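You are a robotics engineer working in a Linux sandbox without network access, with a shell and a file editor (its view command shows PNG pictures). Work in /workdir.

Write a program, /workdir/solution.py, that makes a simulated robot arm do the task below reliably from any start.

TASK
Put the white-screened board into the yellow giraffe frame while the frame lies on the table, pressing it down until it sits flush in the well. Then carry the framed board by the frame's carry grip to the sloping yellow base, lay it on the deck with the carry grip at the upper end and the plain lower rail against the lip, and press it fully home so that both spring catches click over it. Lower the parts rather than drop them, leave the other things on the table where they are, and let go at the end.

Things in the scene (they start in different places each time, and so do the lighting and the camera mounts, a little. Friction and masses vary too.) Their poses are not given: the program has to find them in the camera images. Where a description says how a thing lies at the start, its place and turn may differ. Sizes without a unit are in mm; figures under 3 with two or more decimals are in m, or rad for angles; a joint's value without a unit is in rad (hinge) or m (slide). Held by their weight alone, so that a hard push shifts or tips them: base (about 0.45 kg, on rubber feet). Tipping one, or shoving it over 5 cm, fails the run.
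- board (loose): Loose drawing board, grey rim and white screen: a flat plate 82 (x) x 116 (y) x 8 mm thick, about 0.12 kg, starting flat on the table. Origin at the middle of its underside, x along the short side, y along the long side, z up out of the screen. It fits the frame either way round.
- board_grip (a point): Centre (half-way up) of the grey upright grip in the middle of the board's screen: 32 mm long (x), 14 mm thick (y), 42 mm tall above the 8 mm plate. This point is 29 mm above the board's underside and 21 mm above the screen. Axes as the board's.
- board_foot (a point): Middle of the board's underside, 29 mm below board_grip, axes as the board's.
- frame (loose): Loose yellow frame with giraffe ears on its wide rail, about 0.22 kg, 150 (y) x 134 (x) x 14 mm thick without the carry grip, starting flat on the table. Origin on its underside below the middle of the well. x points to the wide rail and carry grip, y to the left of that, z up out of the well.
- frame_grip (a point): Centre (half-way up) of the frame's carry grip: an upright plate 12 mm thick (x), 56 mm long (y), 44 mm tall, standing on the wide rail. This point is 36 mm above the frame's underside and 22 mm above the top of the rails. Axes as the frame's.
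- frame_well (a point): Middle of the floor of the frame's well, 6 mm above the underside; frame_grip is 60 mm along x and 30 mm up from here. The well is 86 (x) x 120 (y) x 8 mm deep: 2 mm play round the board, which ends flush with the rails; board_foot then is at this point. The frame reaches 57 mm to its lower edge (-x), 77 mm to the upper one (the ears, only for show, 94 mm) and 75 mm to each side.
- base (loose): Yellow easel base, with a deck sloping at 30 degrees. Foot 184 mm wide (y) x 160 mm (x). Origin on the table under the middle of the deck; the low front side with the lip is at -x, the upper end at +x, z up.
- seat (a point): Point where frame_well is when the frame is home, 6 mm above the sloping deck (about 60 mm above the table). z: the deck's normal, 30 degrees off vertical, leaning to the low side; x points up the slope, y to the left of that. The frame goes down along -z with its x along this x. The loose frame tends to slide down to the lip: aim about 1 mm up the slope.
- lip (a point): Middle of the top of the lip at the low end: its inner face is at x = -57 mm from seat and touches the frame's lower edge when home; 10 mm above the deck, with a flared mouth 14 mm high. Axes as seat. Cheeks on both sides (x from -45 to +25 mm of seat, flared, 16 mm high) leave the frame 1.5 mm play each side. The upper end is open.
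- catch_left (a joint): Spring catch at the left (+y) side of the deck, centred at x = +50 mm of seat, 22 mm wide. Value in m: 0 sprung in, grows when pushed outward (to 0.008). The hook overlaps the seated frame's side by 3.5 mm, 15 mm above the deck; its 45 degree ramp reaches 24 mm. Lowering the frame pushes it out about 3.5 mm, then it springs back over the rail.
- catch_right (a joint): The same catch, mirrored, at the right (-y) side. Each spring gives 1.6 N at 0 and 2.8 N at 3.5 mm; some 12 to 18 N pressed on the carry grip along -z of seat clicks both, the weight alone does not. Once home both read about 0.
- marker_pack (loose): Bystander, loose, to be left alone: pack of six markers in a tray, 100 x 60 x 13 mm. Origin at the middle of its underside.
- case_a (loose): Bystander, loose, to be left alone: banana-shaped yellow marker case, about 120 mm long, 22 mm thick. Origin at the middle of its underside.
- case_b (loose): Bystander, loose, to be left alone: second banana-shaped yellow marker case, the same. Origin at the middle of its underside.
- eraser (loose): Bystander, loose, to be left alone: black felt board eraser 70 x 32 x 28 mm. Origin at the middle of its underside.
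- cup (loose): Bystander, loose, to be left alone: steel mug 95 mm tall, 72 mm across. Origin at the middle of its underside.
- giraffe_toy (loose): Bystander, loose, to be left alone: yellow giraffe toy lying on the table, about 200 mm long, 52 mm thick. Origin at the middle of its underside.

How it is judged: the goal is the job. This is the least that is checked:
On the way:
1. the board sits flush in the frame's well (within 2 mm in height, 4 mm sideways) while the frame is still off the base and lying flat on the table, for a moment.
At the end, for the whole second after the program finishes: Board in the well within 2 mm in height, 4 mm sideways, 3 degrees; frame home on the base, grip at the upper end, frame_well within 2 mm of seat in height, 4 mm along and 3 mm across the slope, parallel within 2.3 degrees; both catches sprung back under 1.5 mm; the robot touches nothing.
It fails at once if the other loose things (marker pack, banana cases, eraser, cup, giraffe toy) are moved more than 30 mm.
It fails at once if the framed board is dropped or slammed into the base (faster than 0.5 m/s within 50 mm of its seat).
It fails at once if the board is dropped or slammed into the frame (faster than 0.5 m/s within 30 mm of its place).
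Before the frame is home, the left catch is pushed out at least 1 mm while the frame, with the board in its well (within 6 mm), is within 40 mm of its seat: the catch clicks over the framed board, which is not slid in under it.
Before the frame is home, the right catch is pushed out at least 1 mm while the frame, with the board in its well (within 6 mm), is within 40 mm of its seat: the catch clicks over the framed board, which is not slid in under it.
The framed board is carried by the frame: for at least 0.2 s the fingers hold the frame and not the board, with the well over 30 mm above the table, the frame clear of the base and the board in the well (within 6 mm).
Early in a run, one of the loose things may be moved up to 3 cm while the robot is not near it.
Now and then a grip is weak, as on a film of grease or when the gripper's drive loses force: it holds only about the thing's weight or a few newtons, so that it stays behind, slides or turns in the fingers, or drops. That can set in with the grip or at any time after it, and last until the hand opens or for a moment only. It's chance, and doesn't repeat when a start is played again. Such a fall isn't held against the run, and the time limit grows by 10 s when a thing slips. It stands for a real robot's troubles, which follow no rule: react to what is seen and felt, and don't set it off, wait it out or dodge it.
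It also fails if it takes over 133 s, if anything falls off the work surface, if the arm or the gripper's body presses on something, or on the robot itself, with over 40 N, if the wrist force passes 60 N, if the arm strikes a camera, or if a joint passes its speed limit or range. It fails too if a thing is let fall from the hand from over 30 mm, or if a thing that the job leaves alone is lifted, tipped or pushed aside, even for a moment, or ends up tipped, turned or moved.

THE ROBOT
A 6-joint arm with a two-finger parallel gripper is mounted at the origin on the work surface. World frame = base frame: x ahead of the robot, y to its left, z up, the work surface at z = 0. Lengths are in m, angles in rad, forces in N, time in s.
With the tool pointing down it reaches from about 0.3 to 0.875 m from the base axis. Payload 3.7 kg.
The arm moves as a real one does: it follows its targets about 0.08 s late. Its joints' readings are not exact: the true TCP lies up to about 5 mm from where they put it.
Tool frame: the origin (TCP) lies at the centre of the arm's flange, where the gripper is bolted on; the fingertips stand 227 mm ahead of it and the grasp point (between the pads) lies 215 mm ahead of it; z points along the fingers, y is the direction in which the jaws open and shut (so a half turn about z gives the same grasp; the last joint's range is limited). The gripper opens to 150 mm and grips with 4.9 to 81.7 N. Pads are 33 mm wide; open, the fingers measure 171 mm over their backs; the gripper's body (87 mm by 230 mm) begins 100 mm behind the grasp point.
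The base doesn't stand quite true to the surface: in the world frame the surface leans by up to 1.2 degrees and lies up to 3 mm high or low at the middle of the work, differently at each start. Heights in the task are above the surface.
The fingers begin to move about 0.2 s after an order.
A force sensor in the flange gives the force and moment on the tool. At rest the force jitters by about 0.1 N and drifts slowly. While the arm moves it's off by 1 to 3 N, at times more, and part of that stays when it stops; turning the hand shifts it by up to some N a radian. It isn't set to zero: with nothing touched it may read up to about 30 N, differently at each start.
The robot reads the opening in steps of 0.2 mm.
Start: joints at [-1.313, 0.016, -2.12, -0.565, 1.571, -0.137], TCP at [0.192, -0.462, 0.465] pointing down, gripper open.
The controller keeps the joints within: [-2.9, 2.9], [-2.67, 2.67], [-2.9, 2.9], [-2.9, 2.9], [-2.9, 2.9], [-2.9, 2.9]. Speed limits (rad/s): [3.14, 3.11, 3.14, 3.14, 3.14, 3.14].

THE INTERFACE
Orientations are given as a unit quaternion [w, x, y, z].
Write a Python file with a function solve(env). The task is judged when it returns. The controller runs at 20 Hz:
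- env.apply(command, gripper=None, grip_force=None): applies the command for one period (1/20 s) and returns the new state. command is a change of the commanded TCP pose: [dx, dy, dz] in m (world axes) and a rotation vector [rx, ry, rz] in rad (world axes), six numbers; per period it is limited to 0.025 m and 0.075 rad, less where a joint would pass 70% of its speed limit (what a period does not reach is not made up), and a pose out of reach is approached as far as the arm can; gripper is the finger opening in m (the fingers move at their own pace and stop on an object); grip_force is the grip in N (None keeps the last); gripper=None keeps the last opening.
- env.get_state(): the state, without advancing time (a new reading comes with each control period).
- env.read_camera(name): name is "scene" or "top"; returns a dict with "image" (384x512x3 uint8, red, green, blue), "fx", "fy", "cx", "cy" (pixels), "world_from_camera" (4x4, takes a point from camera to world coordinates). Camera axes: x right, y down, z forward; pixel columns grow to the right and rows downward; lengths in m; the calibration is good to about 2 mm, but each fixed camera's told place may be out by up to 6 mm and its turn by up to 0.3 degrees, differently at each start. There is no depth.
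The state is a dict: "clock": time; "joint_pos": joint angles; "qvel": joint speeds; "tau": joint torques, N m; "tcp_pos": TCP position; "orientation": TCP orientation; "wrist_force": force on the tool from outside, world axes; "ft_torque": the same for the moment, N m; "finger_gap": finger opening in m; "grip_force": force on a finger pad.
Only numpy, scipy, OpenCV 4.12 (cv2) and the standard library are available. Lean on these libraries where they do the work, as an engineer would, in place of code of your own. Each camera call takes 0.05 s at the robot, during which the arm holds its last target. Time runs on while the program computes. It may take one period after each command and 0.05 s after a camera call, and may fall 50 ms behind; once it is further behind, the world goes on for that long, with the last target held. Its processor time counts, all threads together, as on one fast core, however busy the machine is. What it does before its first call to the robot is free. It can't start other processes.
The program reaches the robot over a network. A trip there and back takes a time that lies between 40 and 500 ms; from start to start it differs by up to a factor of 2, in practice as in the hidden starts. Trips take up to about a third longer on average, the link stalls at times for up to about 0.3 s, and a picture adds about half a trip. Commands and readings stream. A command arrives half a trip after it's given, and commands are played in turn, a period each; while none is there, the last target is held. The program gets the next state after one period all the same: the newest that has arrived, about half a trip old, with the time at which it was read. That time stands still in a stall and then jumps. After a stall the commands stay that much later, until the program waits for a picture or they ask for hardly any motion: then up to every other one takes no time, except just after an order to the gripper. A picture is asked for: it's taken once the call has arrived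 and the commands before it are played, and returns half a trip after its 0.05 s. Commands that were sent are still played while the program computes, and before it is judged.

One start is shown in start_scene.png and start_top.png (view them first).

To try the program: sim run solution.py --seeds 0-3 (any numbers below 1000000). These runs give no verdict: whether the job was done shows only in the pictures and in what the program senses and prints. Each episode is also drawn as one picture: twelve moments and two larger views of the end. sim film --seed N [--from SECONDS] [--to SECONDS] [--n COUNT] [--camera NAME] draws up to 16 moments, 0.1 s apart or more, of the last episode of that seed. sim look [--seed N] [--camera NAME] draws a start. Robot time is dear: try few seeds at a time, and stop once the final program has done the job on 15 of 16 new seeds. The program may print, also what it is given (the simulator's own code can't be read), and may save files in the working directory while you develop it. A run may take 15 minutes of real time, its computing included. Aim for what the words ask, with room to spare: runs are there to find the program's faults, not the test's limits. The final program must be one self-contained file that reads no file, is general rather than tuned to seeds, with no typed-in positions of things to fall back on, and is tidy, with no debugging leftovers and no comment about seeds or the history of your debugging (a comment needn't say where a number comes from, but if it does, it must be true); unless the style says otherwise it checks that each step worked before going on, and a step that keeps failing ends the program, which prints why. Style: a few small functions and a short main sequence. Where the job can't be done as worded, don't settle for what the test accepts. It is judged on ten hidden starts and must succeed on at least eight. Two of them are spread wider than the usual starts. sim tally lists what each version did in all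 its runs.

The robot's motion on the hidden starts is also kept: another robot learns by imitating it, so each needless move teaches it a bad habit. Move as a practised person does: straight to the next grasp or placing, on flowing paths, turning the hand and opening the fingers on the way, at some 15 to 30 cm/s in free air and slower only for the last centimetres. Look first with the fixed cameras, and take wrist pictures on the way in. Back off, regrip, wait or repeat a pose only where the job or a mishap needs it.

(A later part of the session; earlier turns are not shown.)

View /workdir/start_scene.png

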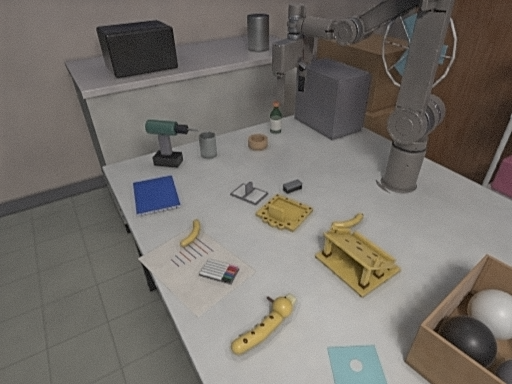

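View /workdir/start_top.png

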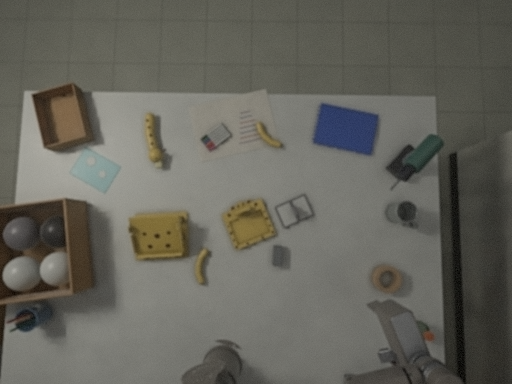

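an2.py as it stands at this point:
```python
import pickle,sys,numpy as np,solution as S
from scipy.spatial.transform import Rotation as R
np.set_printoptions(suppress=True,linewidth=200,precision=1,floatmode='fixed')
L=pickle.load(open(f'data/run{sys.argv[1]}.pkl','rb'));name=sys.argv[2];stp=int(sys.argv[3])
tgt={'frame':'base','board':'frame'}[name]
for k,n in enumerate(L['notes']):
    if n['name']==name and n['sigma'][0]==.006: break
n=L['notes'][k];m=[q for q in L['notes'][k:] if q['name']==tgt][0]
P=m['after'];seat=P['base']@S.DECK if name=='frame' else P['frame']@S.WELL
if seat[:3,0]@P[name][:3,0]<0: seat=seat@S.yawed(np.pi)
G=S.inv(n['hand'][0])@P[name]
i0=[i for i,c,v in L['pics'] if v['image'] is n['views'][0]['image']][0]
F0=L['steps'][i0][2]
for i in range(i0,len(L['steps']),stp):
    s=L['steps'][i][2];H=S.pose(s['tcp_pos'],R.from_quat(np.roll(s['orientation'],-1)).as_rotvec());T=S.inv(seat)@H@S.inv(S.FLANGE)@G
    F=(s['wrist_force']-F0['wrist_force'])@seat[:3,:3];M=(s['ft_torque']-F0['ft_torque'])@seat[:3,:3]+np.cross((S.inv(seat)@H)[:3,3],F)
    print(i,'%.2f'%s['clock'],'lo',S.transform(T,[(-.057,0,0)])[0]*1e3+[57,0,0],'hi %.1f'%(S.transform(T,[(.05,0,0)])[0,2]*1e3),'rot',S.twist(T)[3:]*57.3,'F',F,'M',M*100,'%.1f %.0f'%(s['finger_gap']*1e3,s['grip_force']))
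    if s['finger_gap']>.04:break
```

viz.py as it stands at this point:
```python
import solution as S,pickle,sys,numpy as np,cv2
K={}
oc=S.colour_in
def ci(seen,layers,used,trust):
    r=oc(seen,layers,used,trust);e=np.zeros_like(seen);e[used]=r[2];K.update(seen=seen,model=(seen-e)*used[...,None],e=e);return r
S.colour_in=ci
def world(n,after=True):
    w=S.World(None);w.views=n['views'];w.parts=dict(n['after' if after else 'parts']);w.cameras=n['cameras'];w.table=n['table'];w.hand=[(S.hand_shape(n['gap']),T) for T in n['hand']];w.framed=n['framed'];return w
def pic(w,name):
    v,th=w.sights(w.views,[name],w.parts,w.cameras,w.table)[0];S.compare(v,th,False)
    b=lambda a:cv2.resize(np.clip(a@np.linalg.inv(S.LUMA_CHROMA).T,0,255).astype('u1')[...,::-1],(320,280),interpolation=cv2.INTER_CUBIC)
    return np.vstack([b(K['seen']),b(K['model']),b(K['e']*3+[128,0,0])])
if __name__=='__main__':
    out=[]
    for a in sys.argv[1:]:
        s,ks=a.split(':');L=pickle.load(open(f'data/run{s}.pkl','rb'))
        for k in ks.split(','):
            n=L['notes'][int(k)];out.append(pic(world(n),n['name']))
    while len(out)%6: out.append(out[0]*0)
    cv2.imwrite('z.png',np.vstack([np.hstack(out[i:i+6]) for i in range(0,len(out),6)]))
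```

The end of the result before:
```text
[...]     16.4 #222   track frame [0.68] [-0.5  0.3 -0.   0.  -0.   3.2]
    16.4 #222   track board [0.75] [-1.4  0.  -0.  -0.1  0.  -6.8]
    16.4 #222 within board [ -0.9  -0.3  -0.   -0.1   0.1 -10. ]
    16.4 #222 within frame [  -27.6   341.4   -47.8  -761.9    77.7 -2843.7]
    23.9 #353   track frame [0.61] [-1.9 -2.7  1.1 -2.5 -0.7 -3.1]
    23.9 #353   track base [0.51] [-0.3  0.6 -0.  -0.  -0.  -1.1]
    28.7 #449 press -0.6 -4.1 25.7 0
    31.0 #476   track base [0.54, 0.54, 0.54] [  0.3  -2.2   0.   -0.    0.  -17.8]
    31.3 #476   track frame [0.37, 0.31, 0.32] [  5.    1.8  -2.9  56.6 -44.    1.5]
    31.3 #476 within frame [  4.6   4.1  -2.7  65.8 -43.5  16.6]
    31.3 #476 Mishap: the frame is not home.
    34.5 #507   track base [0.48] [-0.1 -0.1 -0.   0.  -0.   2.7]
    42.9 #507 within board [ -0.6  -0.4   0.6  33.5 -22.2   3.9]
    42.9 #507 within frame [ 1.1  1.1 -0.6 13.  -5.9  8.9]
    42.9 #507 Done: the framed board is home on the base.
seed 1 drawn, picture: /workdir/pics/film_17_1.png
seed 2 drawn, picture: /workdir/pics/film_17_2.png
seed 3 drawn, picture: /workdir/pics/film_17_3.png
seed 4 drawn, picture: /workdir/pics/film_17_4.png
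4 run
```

```bash
cd /workdir; python3 an2.py 2 board 4; for s in 1 2 3 4; do echo; python3 an2.py $s frame 4 | tail -n +5; done; python3 viz.py 2:3,4,5,7,8,9,10,11 3:7,8,10,12 4:7,8,9,10 1:7,8
```

View /workdir/z.png

```text
139 9.94 lo [ 2.1 -4.0 66.3] hi 66.6 rot [ 0.0 -0.2  0.1] F [0.0 0.0 0.0] M [0.0 0.0 0.0] 13.8 30
143 10.32 lo [ 2.1 -4.4 66.1] hi 66.5 rot [ 0.0 -0.2  0.1] F [ 0.1 -0.3 -0.5] M [7.5 5.2 0.8] 13.8 30
147 10.52 lo [ 1.9 -4.5 66.1] hi 66.5 rot [ 0.0 -0.2  0.1] F [ 0.1 -0.1 -0.5] M [4.5 2.9 0.3] 13.8 30
151 10.72 lo [ 2.1 -5.1 62.7] hi 63.2 rot [-0.1 -0.3  0.1] F [ 1.3 -0.4  0.7] M [10.9 39.2 -1.2] 13.8 30
155 10.91 lo [ 0.4 -2.9 44.1] hi 44.3 rot [-0.0 -0.1 -0.0] F [-0.3 -0.8  0.8] M [ 25.5 -10.9   0.6] 13.8 30
159 11.10 lo [-1.3  0.4 20.5] hi 20.2 rot [ 0.2  0.1 -0.0] F [-0.2  0.4 -0.5] M [-9.2 -4.5  1.6] 13.8 30
163 11.32 lo [-0.5  0.1 12.1] hi 11.9 rot [ 0.1  0.1 -0.0] F [-0.2 -0.0  0.5] M [ 0.9 -8.8  3.3] 13.8 30
167 11.51 lo [-0.0 -0.3 11.8] hi 11.8 rot [-0.0  0.0 -0.0] F [-0.5 -0.1  0.5] M [  3.6 -15.0   3.2] 13.8 30
171 11.72 lo [ 0.3 -1.0 10.7] hi 10.7 rot [-0.2 -0.0 -0.0] F [-1.4  2.7 12.4] M [30.5 54.4 -8.6] 13.8 30
175 11.92 lo [ 1.2 -1.4  9.5] hi 9.8 rot [-0.3 -0.1  0.0] F [ 1.5  3.3 13.5] M [ 22.0  52.7 -10.5] 13.8 30
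179 12.11 lo [ 2.2 -1.5  8.0] hi 8.5 rot [-0.3 -0.2  0.0] F [ 3.1  3.0 13.6] M [27.9 56.9 -9.4] 13.8 30
183 12.32 lo [ 2.4 -1.7  7.2] hi 7.7 rot [-0.3 -0.3  0.1] F [ 3.5  2.6 14.3] M [26.6 54.5 -6.7] 13.8 30
187 12.52 lo [ 2.0 -1.5  7.4] hi 7.8 rot [-0.3 -0.2  0.1] F [ 2.3 -2.0  6.3] M [40.8 29.6  1.3] 13.8 30
191 13.28 lo [-0.4  0.4 10.9] hi 10.8 rot [ 0.0  0.1 -0.0] F [-0.1 -0.0 -0.0] M [ 2.0 -4.4  2.1] 13.8 30
195 13.48 lo [-0.3  0.1 11.2] hi 11.1 rot [ 0.0  0.1 -0.0] F [-0.7 -0.1 -0.1] M [  2.3 -20.7   1.2] 13.8 30
199 13.69 lo [-0.3  0.1 11.3] hi 11.2 rot [ 0.0  0.1 -0.0] F [-0.5 -0.1 -0.3] M [  3.0 -15.9   1.3] 13.8 30
203 13.89 lo [-0.4  0.3 13.2] hi 13.0 rot [ 0.0  0.1 -0.0] F [-0.2 -0.3 -0.7] M [ 6.2 -7.5  1.3] 13.8 30
207 14.09 lo [ 0.0 -0.2 18.9] hi 18.9 rot [-0.1  0.0  0.0] F [ 0.1 -0.6 -0.3] M [12.1  2.5 -0.1] 13.8 30
211 14.28 lo [-0.1 -0.1 19.7] hi 19.6 rot [-0.0  0.0  0.0] F [ 0.2 -0.4 -0.9] M [10.1  5.9  1.4] 13.8 30
215 14.49 lo [ 2.0 -0.4 20.3] hi 20.7 rot [ 0.0 -0.2 -0.0] F [ 0.0 -0.8 -0.5] M [20.9  4.3  0.2] 13.8 30
219 14.68 lo [ 6.9 -0.9 19.2] hi 20.5 rot [-0.1 -0.7  0.0] F [ 0.1 -0.4 -0.0] M [10.5  0.3  0.2] 13.8 30
223 14.88 lo [ 7.3 -0.5 13.9] hi 15.1 rot [ 0.0 -0.6  0.0] F [-0.2  0.0 -0.5] M [-1.5 -5.0  2.2] 13.8 30
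227 15.09 lo [ 7.4 -0.6 13.0] hi 14.3 rot [-0.0 -0.7  0.0] F [-0.1  0.9  0.0] M [-23.5  -4.1   2.5] 13.8 30
231 15.28 lo [ 7.3 -0.3 10.7] hi 11.9 rot [ 0.0 -0.7  0.0] F [-0.1  0.3  0.0] M [-8.6 -1.4  1.0] 13.8 30
235 15.49 lo [ 7.3 -0.3  8.6] hi 9.8 rot [ 0.0 -0.7  0.0] F [0.4 0.1 1.0] M [-1.8 10.3 -0.3] 13.8 30
239 15.69 lo [ 7.3 -0.3  6.6] hi 7.8 rot [ 0.0 -0.7  0.0] F [0.3 0.1 0.4] M [-2.0  8.5  0.4] 13.8 30
243 15.88 lo [ 7.3 -0.3  4.8] hi 6.0 rot [-0.0 -0.7  0.0] F [-0.5  1.6  3.1] M [-31.6  -6.8   1.9] 13.8 30
247 16.07 lo [ 8.1 -1.5  4.4] hi 5.9 rot [-0.2 -0.8  0.1] F [-3.4  3.8 14.9] M [ -7.9 -50.1   8.4] 13.8 30
251 16.27 lo [ 8.5 -2.4  3.6] hi 5.2 rot [-0.4 -0.9  0.1] F [-4.9  1.4 17.3] M [ 33.6 -58.4   4.2] 13.8 30
255 17.13 lo [ 7.3 -0.2  0.3] hi 1.5 rot [ 0.0 -0.7  0.0] F [-0.5 -0.6  0.7] M [ 14.5 -11.6   3.3] 44.1 0

335 23.44 lo [ 8.4  4.9 44.0] hi 49.8 rot [ 0.2 -3.1 -0.5] F [0.9 0.5 0.6] M [-10.9  20.3   2.1] 11.9 45
339 23.62 lo [ 4.8  1.0 20.5] hi 35.6 rot [ 0.0 -8.1 -0.2] F [-0.7 -0.9  0.2] M [24.4  5.7 -4.6] 11.9 45
343 23.83 lo [ 1.7 -0.6  5.7] hi 23.7 rot [-0.1 -9.6 -0.0] F [-0.1 -0.5 -0.7] M [14.5 34.6 -0.7] 11.9 45
347 24.02 lo [3.8 0.2 6.0] hi 24.4 rot [ 0.0 -9.9 -0.1] F [-0.5  0.4 -0.6] M [-13.1  17.0  -2.2] 11.9 45
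351 24.23 lo [3.0 0.0 5.5] hi 22.2 rot [-0.0 -9.0 -0.0] F [-0.6  0.6  0.4] M [-12.6  15.9  -1.4] 11.9 45
355 24.43 lo [3.1 0.2 5.7] hi 20.8 rot [ 0.0 -8.1 -0.0] F [-1.8  0.4  5.5] M [-11.8 -23.1  -2.8] 11.9 45
359 24.62 lo [2.9 0.1 5.6] hi 19.1 rot [ 0.0 -7.2 -0.0] F [-0.9  0.4  6.6] M [-11.7 -16.9  -0.5] 11.9 45
363 24.82 lo [2.9 0.2 5.6] hi 17.6 rot [ 0.0 -6.4 -0.0] F [-0.7  0.5 12.5] M [-16.8 -48.0  -1.2] 11.9 45
367 25.03 lo [ 1.5 -0.4  4.8] hi 14.5 rot [-0.1 -5.2  0.0] F [0.0 0.8 0.5] M [-2.7 17.2  7.3] 11.9 45
371 25.23 lo [ 1.5 -0.4  5.0] hi 13.2 rot [-0.1 -4.4  0.0] F [-0.1  0.8  1.3] M [-13.5   8.9   3.9] 11.9 45
375 25.43 lo [ 1.6 -0.3  5.1] hi 11.8 rot [-0.1 -3.6  0.0] F [-0.6  0.6  1.2] M [-9.5 -0.7  4.6] 11.9 45
379 25.62 lo [ 1.4 -0.3  5.1] hi 10.3 rot [-0.1 -2.8  0.0] F [-0.1  0.2  0.5] M [2.1 3.9 3.4] 11.9 45
383 25.82 lo [ 1.4 -0.2  5.2] hi 8.6 rot [-0.0 -1.8 -0.0] F [0.0 0.7 1.0] M [-13.2   4.7   5.2] 11.9 45
387 26.03 lo [ 1.3 -0.2  5.2] hi 6.7 rot [-0.0 -0.8 -0.0] F [ 0.2 -0.2  0.8] M [12.9  5.5  1.8] 11.9 45
391 26.23 lo [ 1.3 -0.1  5.1] hi 5.3 rot [-0.0 -0.1 -0.0] F [-0.5  0.2  0.2] M [ 0.7 -0.1  2.8] 11.9 45
395 26.43 lo [ 1.4 -0.1  3.8] hi 3.8 rot [-0.0 -0.0  0.0] F [-0.2 -0.1  0.4] M [12.5 -7.5  2.4] 11.9 45
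399 26.64 lo [ 1.1 -0.2  1.4] hi 1.4 rot [-0.0  0.0  0.0] F [0.3 0.0 2.3] M [ 9.2  3.2 -0.1] 11.9 45
403 26.84 lo [ 1.3  0.1 -0.1] hi 0.1 rot [ 0.0 -0.1 -0.0] F [ 2.9 -1.3  9.1] M [ 7.7 38.6  7.5] 11.9 45
407 27.04 lo [ 1.5  0.3 -0.9] hi -0.4 rot [ 0.1 -0.2 -0.1] F [ 5.4 -0.5 10.3] M [ 1.3 48.6 21.3] 11.9 45
411 27.22 lo [ 2.0  0.6 -1.8] hi -0.9 rot [ 0.1 -0.5 -0.1] F [ 2.8 -3.7 24.8] M [  4.3 -40.1   4.0] 12.0 46
415 27.44 lo [ 2.1  0.6 -2.0] hi -1.0 rot [ 0.2 -0.5 -0.1] F [ 2.5 -3.6 25.5] M [ -8.1 -47.2   4.8] 12.0 46
419 27.62 lo [ 2.2  0.7 -2.1] hi -1.0 rot [ 0.2 -0.6 -0.2] F [ 2.2 -4.3 27.2] M [ -4.0 -55.7   3.0] 12.0 46
423 27.84 lo [ 2.3  0.8 -2.3] hi -1.1 rot [ 0.2 -0.6 -0.2] F [ 2.4 -4.4 30.6] M [ -9.0 -83.6   0.7] 12.0 46
427 28.04 lo [ 0.1  0.4 -3.4] hi -2.8 rot [ 0.1 -0.3 -0.1] F [1.8 0.2 1.9] M [-1.3  8.4  2.8] 19.1 0
431 28.23 lo [-1.8 -0.3 -4.4] hi -4.2 rot [-0.0 -0.1 -0.1] F [ 2.2 -0.1  1.8] M [ 4.3 14.7  1.3] 42.8 0

386 24.50 lo [ 2.9 -0.1 18.7] hi 33.6 rot [ 0.1 -8.0  0.1] F [-0.5 -0.4 -0.6] M [13.6 19.1  0.6] 11.9 45
390 24.71 lo [3.3 0.5 6.5] hi 24.9 rot [ 0.1 -9.9  0.1] F [ 3.1  3.5 16.6] M [ 24.5 103.5  26.5] 12.4 46
394 24.90 lo [4.0 0.1 5.9] hi 24.5 rot [  0.0 -10.0   0.1] F [ 0.6  3.0 16.0] M [ 30.6 105.7  13.8] 12.4 46
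398 25.09 lo [3.9 0.1 5.7] hi 23.1 rot [-0.0 -9.3  0.1] F [ 0.0  4.4 18.1] M [13.3 83.5 19.1] 12.4 46
402 25.28 lo [ 4.0 -0.1  5.9] hi 21.5 rot [-0.0 -8.4  0.1] F [ 0.1  3.9 17.4] M [ 9.2 64.5 14.4] 12.4 46
406 25.49 lo [ 3.9 -0.1  5.9] hi 19.7 rot [-0.0 -7.4  0.2] F [ 0.1  3.8 19.1] M [17.1 50.0 15.7] 12.4 46
410 25.70 lo [ 3.8 -0.3  6.0] hi 17.9 rot [-0.1 -6.4  0.2] F [ 0.4  3.5 19.3] M [12.1 45.5  9.0] 12.2 46
414 25.90 lo [ 4.3 -0.0  5.7] hi 15.9 rot [-0.0 -5.5  0.2] F [ 2.6  5.5 12.4] M [-81.5  -0.3  10.8] 11.9 45
418 26.08 lo [3.5 0.7 4.9] hi 13.3 rot [ 0.1 -4.5  0.2] F [5.4 2.5 2.7] M [-6.1 19.9 46.0] 11.9 45
422 26.30 lo [2.8 0.4 5.1] hi 11.3 rot [ 0.1 -3.3  0.1] F [5.1 2.5 3.3] M [-4.9 -8.9 47.2] 11.9 45
426 26.48 lo [2.2 0.2 5.3] hi 9.6 rot [ 0.1 -2.3  0.1] F [6.1 2.5 3.3] M [-8.6  3.4 46.9] 11.9 45
430 26.68 lo [1.7 0.1 5.3] hi 7.8 rot [ 0.0 -1.3  0.0] F [6.4 1.1 3.5] M [12.5 -7.3 38.9] 11.9 45
434 26.91 lo [1.5 0.1 5.3] hi 5.7 rot [ 0.0 -0.2  0.0] F [6.6 1.4 3.2] M [ 4.5 -4.7 43.6] 11.9 45
438 27.08 lo [1.5 0.1 4.4] hi 4.5 rot [ 0.0 -0.0  0.0] F [6.4 1.4 3.0] M [ -7.1 -19.6  48.6] 11.9 45
442 27.30 lo [0.7 0.1 2.2] hi 2.2 rot [ 0.0  0.0 -0.1] F [ 1.0 -0.1 13.2] M [ 89.2 -86.1   8.5] 11.9 45
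446 27.49 lo [ 1.5 -0.6  1.0] hi 1.3 rot [-0.1 -0.2 -0.1] F [ 5.9  0.8 19.0] M [ 96.2 -82.0 -31.2] 11.9 45
450 27.69 lo [ 2.4 -1.3 -0.1] hi 0.7 rot [-0.3 -0.5  0.0] F [ 1.7  7.6 41.8] M [  42.9 -210.3   -8.5] 11.9 45
454 27.89 lo [ 2.7 -1.6 -0.7] hi 0.5 rot [-0.3 -0.6  0.1] F [ 3.8  8.0 45.4] M [  38.1 -214.3   -7.8] 11.9 45
458 28.10 lo [-2.8 -0.5 -3.0] hi -3.2 rot [-0.1  0.1 -0.1] F [2.2 0.2 2.9] M [-10.3   4.5   3.0] 36.8 0
462 28.30 lo [-3.0  0.3 -3.3] hi -3.5 rot [ 0.1  0.1 -0.0] F [ 2.3 -0.0  2.8] M [-1.5  7.3  0.7] 43.9 0


368 24.73 lo [ 5.6 -3.5 43.8] hi 50.3 rot [-0.3 -3.4  0.3] F [0.7 0.7 1.1] M [-20.4  16.1   1.1] 11.9 45
372 24.93 lo [ 2.0  0.3 15.2] hi 31.3 rot [ 0.1 -8.7  0.0] F [-1.1 -0.1 -0.3] M [ 4.3  3.7 -0.7] 11.9 45
376 25.10 lo [2.0 0.6 6.0] hi 24.0 rot [ 0.2 -9.7 -0.0] F [ 0.1  0.0 -0.2] M [-2.8 32.7 -0.0] 11.9 45
380 25.31 lo [ 4.1 -0.2  6.5] hi 24.9 rot [ 0.0 -9.9  0.1] F [-0.3  0.2  0.7] M [-8.4 16.6 -1.9] 11.9 45
384 25.51 lo [2.8 0.2 5.4] hi 22.2 rot [ 0.1 -9.1  0.0] F [-0.2 -0.2  0.1] M [ 3.8 20.4  0.1] 11.9 45
388 25.72 lo [ 3.1 -0.2  5.8] hi 20.8 rot [ 0.0 -8.1  0.0] F [-0.1 -0.6  2.7] M [-1.2 18.0 -3.3] 11.9 45
392 25.92 lo [ 3.2 -0.2  5.9] hi 19.3 rot [ 0.0 -7.2  0.0] F [-0.3  0.3  8.7] M [-5.3 -6.8  0.9] 11.9 45
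396 26.11 lo [2.8 0.1 5.6] hi 17.7 rot [ 0.1 -6.5  0.0] F [1.4 0.4 5.2] M [-37.9  12.9   3.5] 11.9 45
400 26.32 lo [2.3 0.2 5.5] hi 15.7 rot [ 0.1 -5.5  0.0] F [-1.3  0.7  5.4] M [-37.7 -18.8  -0.9] 11.9 45
404 26.52 lo [ 2.4 -0.1  5.7] hi 14.7 rot [ 0.0 -4.8  0.0] F [-1.3  0.7  8.9] M [-53.8 -47.5   0.8] 11.9 45
408 26.73 lo [1.9 0.8 5.1] hi 12.5 rot [ 0.2 -3.9  0.0] F [0.0 0.9 2.1] M [-11.8  -5.5   9.5] 11.9 45
412 26.93 lo [1.8 0.5 5.3] hi 10.9 rot [ 0.1 -3.0  0.0] F [0.2 1.5 1.7] M [-16.6  -2.8  13.2] 11.9 45
416 27.12 lo [1.8 0.4 5.5] hi 9.7 rot [ 0.1 -2.3  0.0] F [0.1 1.6 1.7] M [-20.1  -4.6  13.8] 11.9 45
420 27.33 lo [1.7 0.3 5.4] hi 8.5 rot [ 0.1 -1.6  0.0] F [2.0 1.7 2.0] M [-18.0  11.6  22.0] 11.9 45
424 27.53 lo [1.6 0.2 5.5] hi 6.7 rot [ 0.1 -0.7  0.0] F [1.3 1.1 1.6] M [-5.7 -2.6 14.0] 11.9 45
428 27.73 lo [1.8 0.1 5.4] hi 5.4 rot [ 0.0 -0.0  0.0] F [-0.5  0.9  1.3] M [ 2.1 -0.2  4.9] 11.9 45
432 27.93 lo [1.6 0.1 3.9] hi 3.9 rot [ 0.1 -0.0  0.0] F [1.4 1.1 2.0] M [-10.0  -5.1  16.2] 11.9 45
436 28.13 lo [1.2 0.5 1.7] hi 1.7 rot [ 0.1  0.0 -0.0] F [-0.1 -0.4  0.3] M [-10.6  -9.9  16.1] 11.9 45
440 28.32 lo [1.5 0.1 0.2] hi 0.4 rot [ 0.1 -0.1  0.0] F [ 0.1  1.1 11.4] M [ 82.7 -49.2  -2.5] 11.9 45
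444 28.53 lo [ 1.6 -0.3 -0.5] hi -0.1 rot [-0.0 -0.2  0.1] F [ 1.8 -2.2 12.1] M [ 91.7 -41.5 -28.0] 11.9 45
448 28.73 lo [ 2.1 -0.9 -1.6] hi -0.7 rot [-0.1 -0.5  0.1] F [ 2.1  2.7 25.7] M [  72.3 -100.4  -21.0] 11.9 45
452 28.88 lo [ 2.2 -0.9 -1.7] hi -0.7 rot [-0.2 -0.5  0.1] F [ 2.5  3.3 25.7] M [ 62.3 -93.5 -19.4] 11.9 45
456 29.12 lo [ 2.2 -0.9 -1.7] hi -0.7 rot [-0.2 -0.5  0.1] F [ 2.1  3.4 25.4] M [ 59.0 -96.3 -19.7] 11.9 45
460 29.31 lo [ 2.2 -1.0 -1.8] hi -0.8 rot [-0.2 -0.6  0.1] F [ 1.6  4.0 29.2] M [  69.2 -115.5  -19.6] 11.9 45
464 29.53 lo [ 0.7 -1.1 -2.4] hi -1.7 rot [-0.2 -0.4  0.2] F [ 1.0 -0.2  3.3] M [  5.4 -18.1  -2.7] 16.8 0
468 29.72 lo [-1.5 -0.0 -3.6] hi -3.4 rot [ 0.0 -0.1  0.1] F [ 1.6 -0.5  2.7] M [ 9.0 -7.2 -5.2] 41.9 0
Traceback (most recent call last):
  File "/workdir/an2.py", line 4, in <module>
    L=pickle.load(open(f'data/run{sys.argv[1]}.pkl','rb'));name=sys.argv[2];stp=int(sys.argv[3])
                  ~~~~^^^^^^^^^^^^^^^^^^^^^^^^^^^^^^^^^^^
FileNotFoundError: [Errno 2] No such file or directory: 'data/run3.pkl'
Traceback (most recent call last):
  File "/workdir/viz.py", line 16, in <module>
    s,ks=a.split(':');L=pickle.load(open(f'data/run{s}.pkl','rb'))
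                                    ~~~~^^^^^^^^^^^^^^^^^^^^^^^^^
FileNotFoundError: [Errno 2] No such file or directory: 'data/run3.pkl'
```

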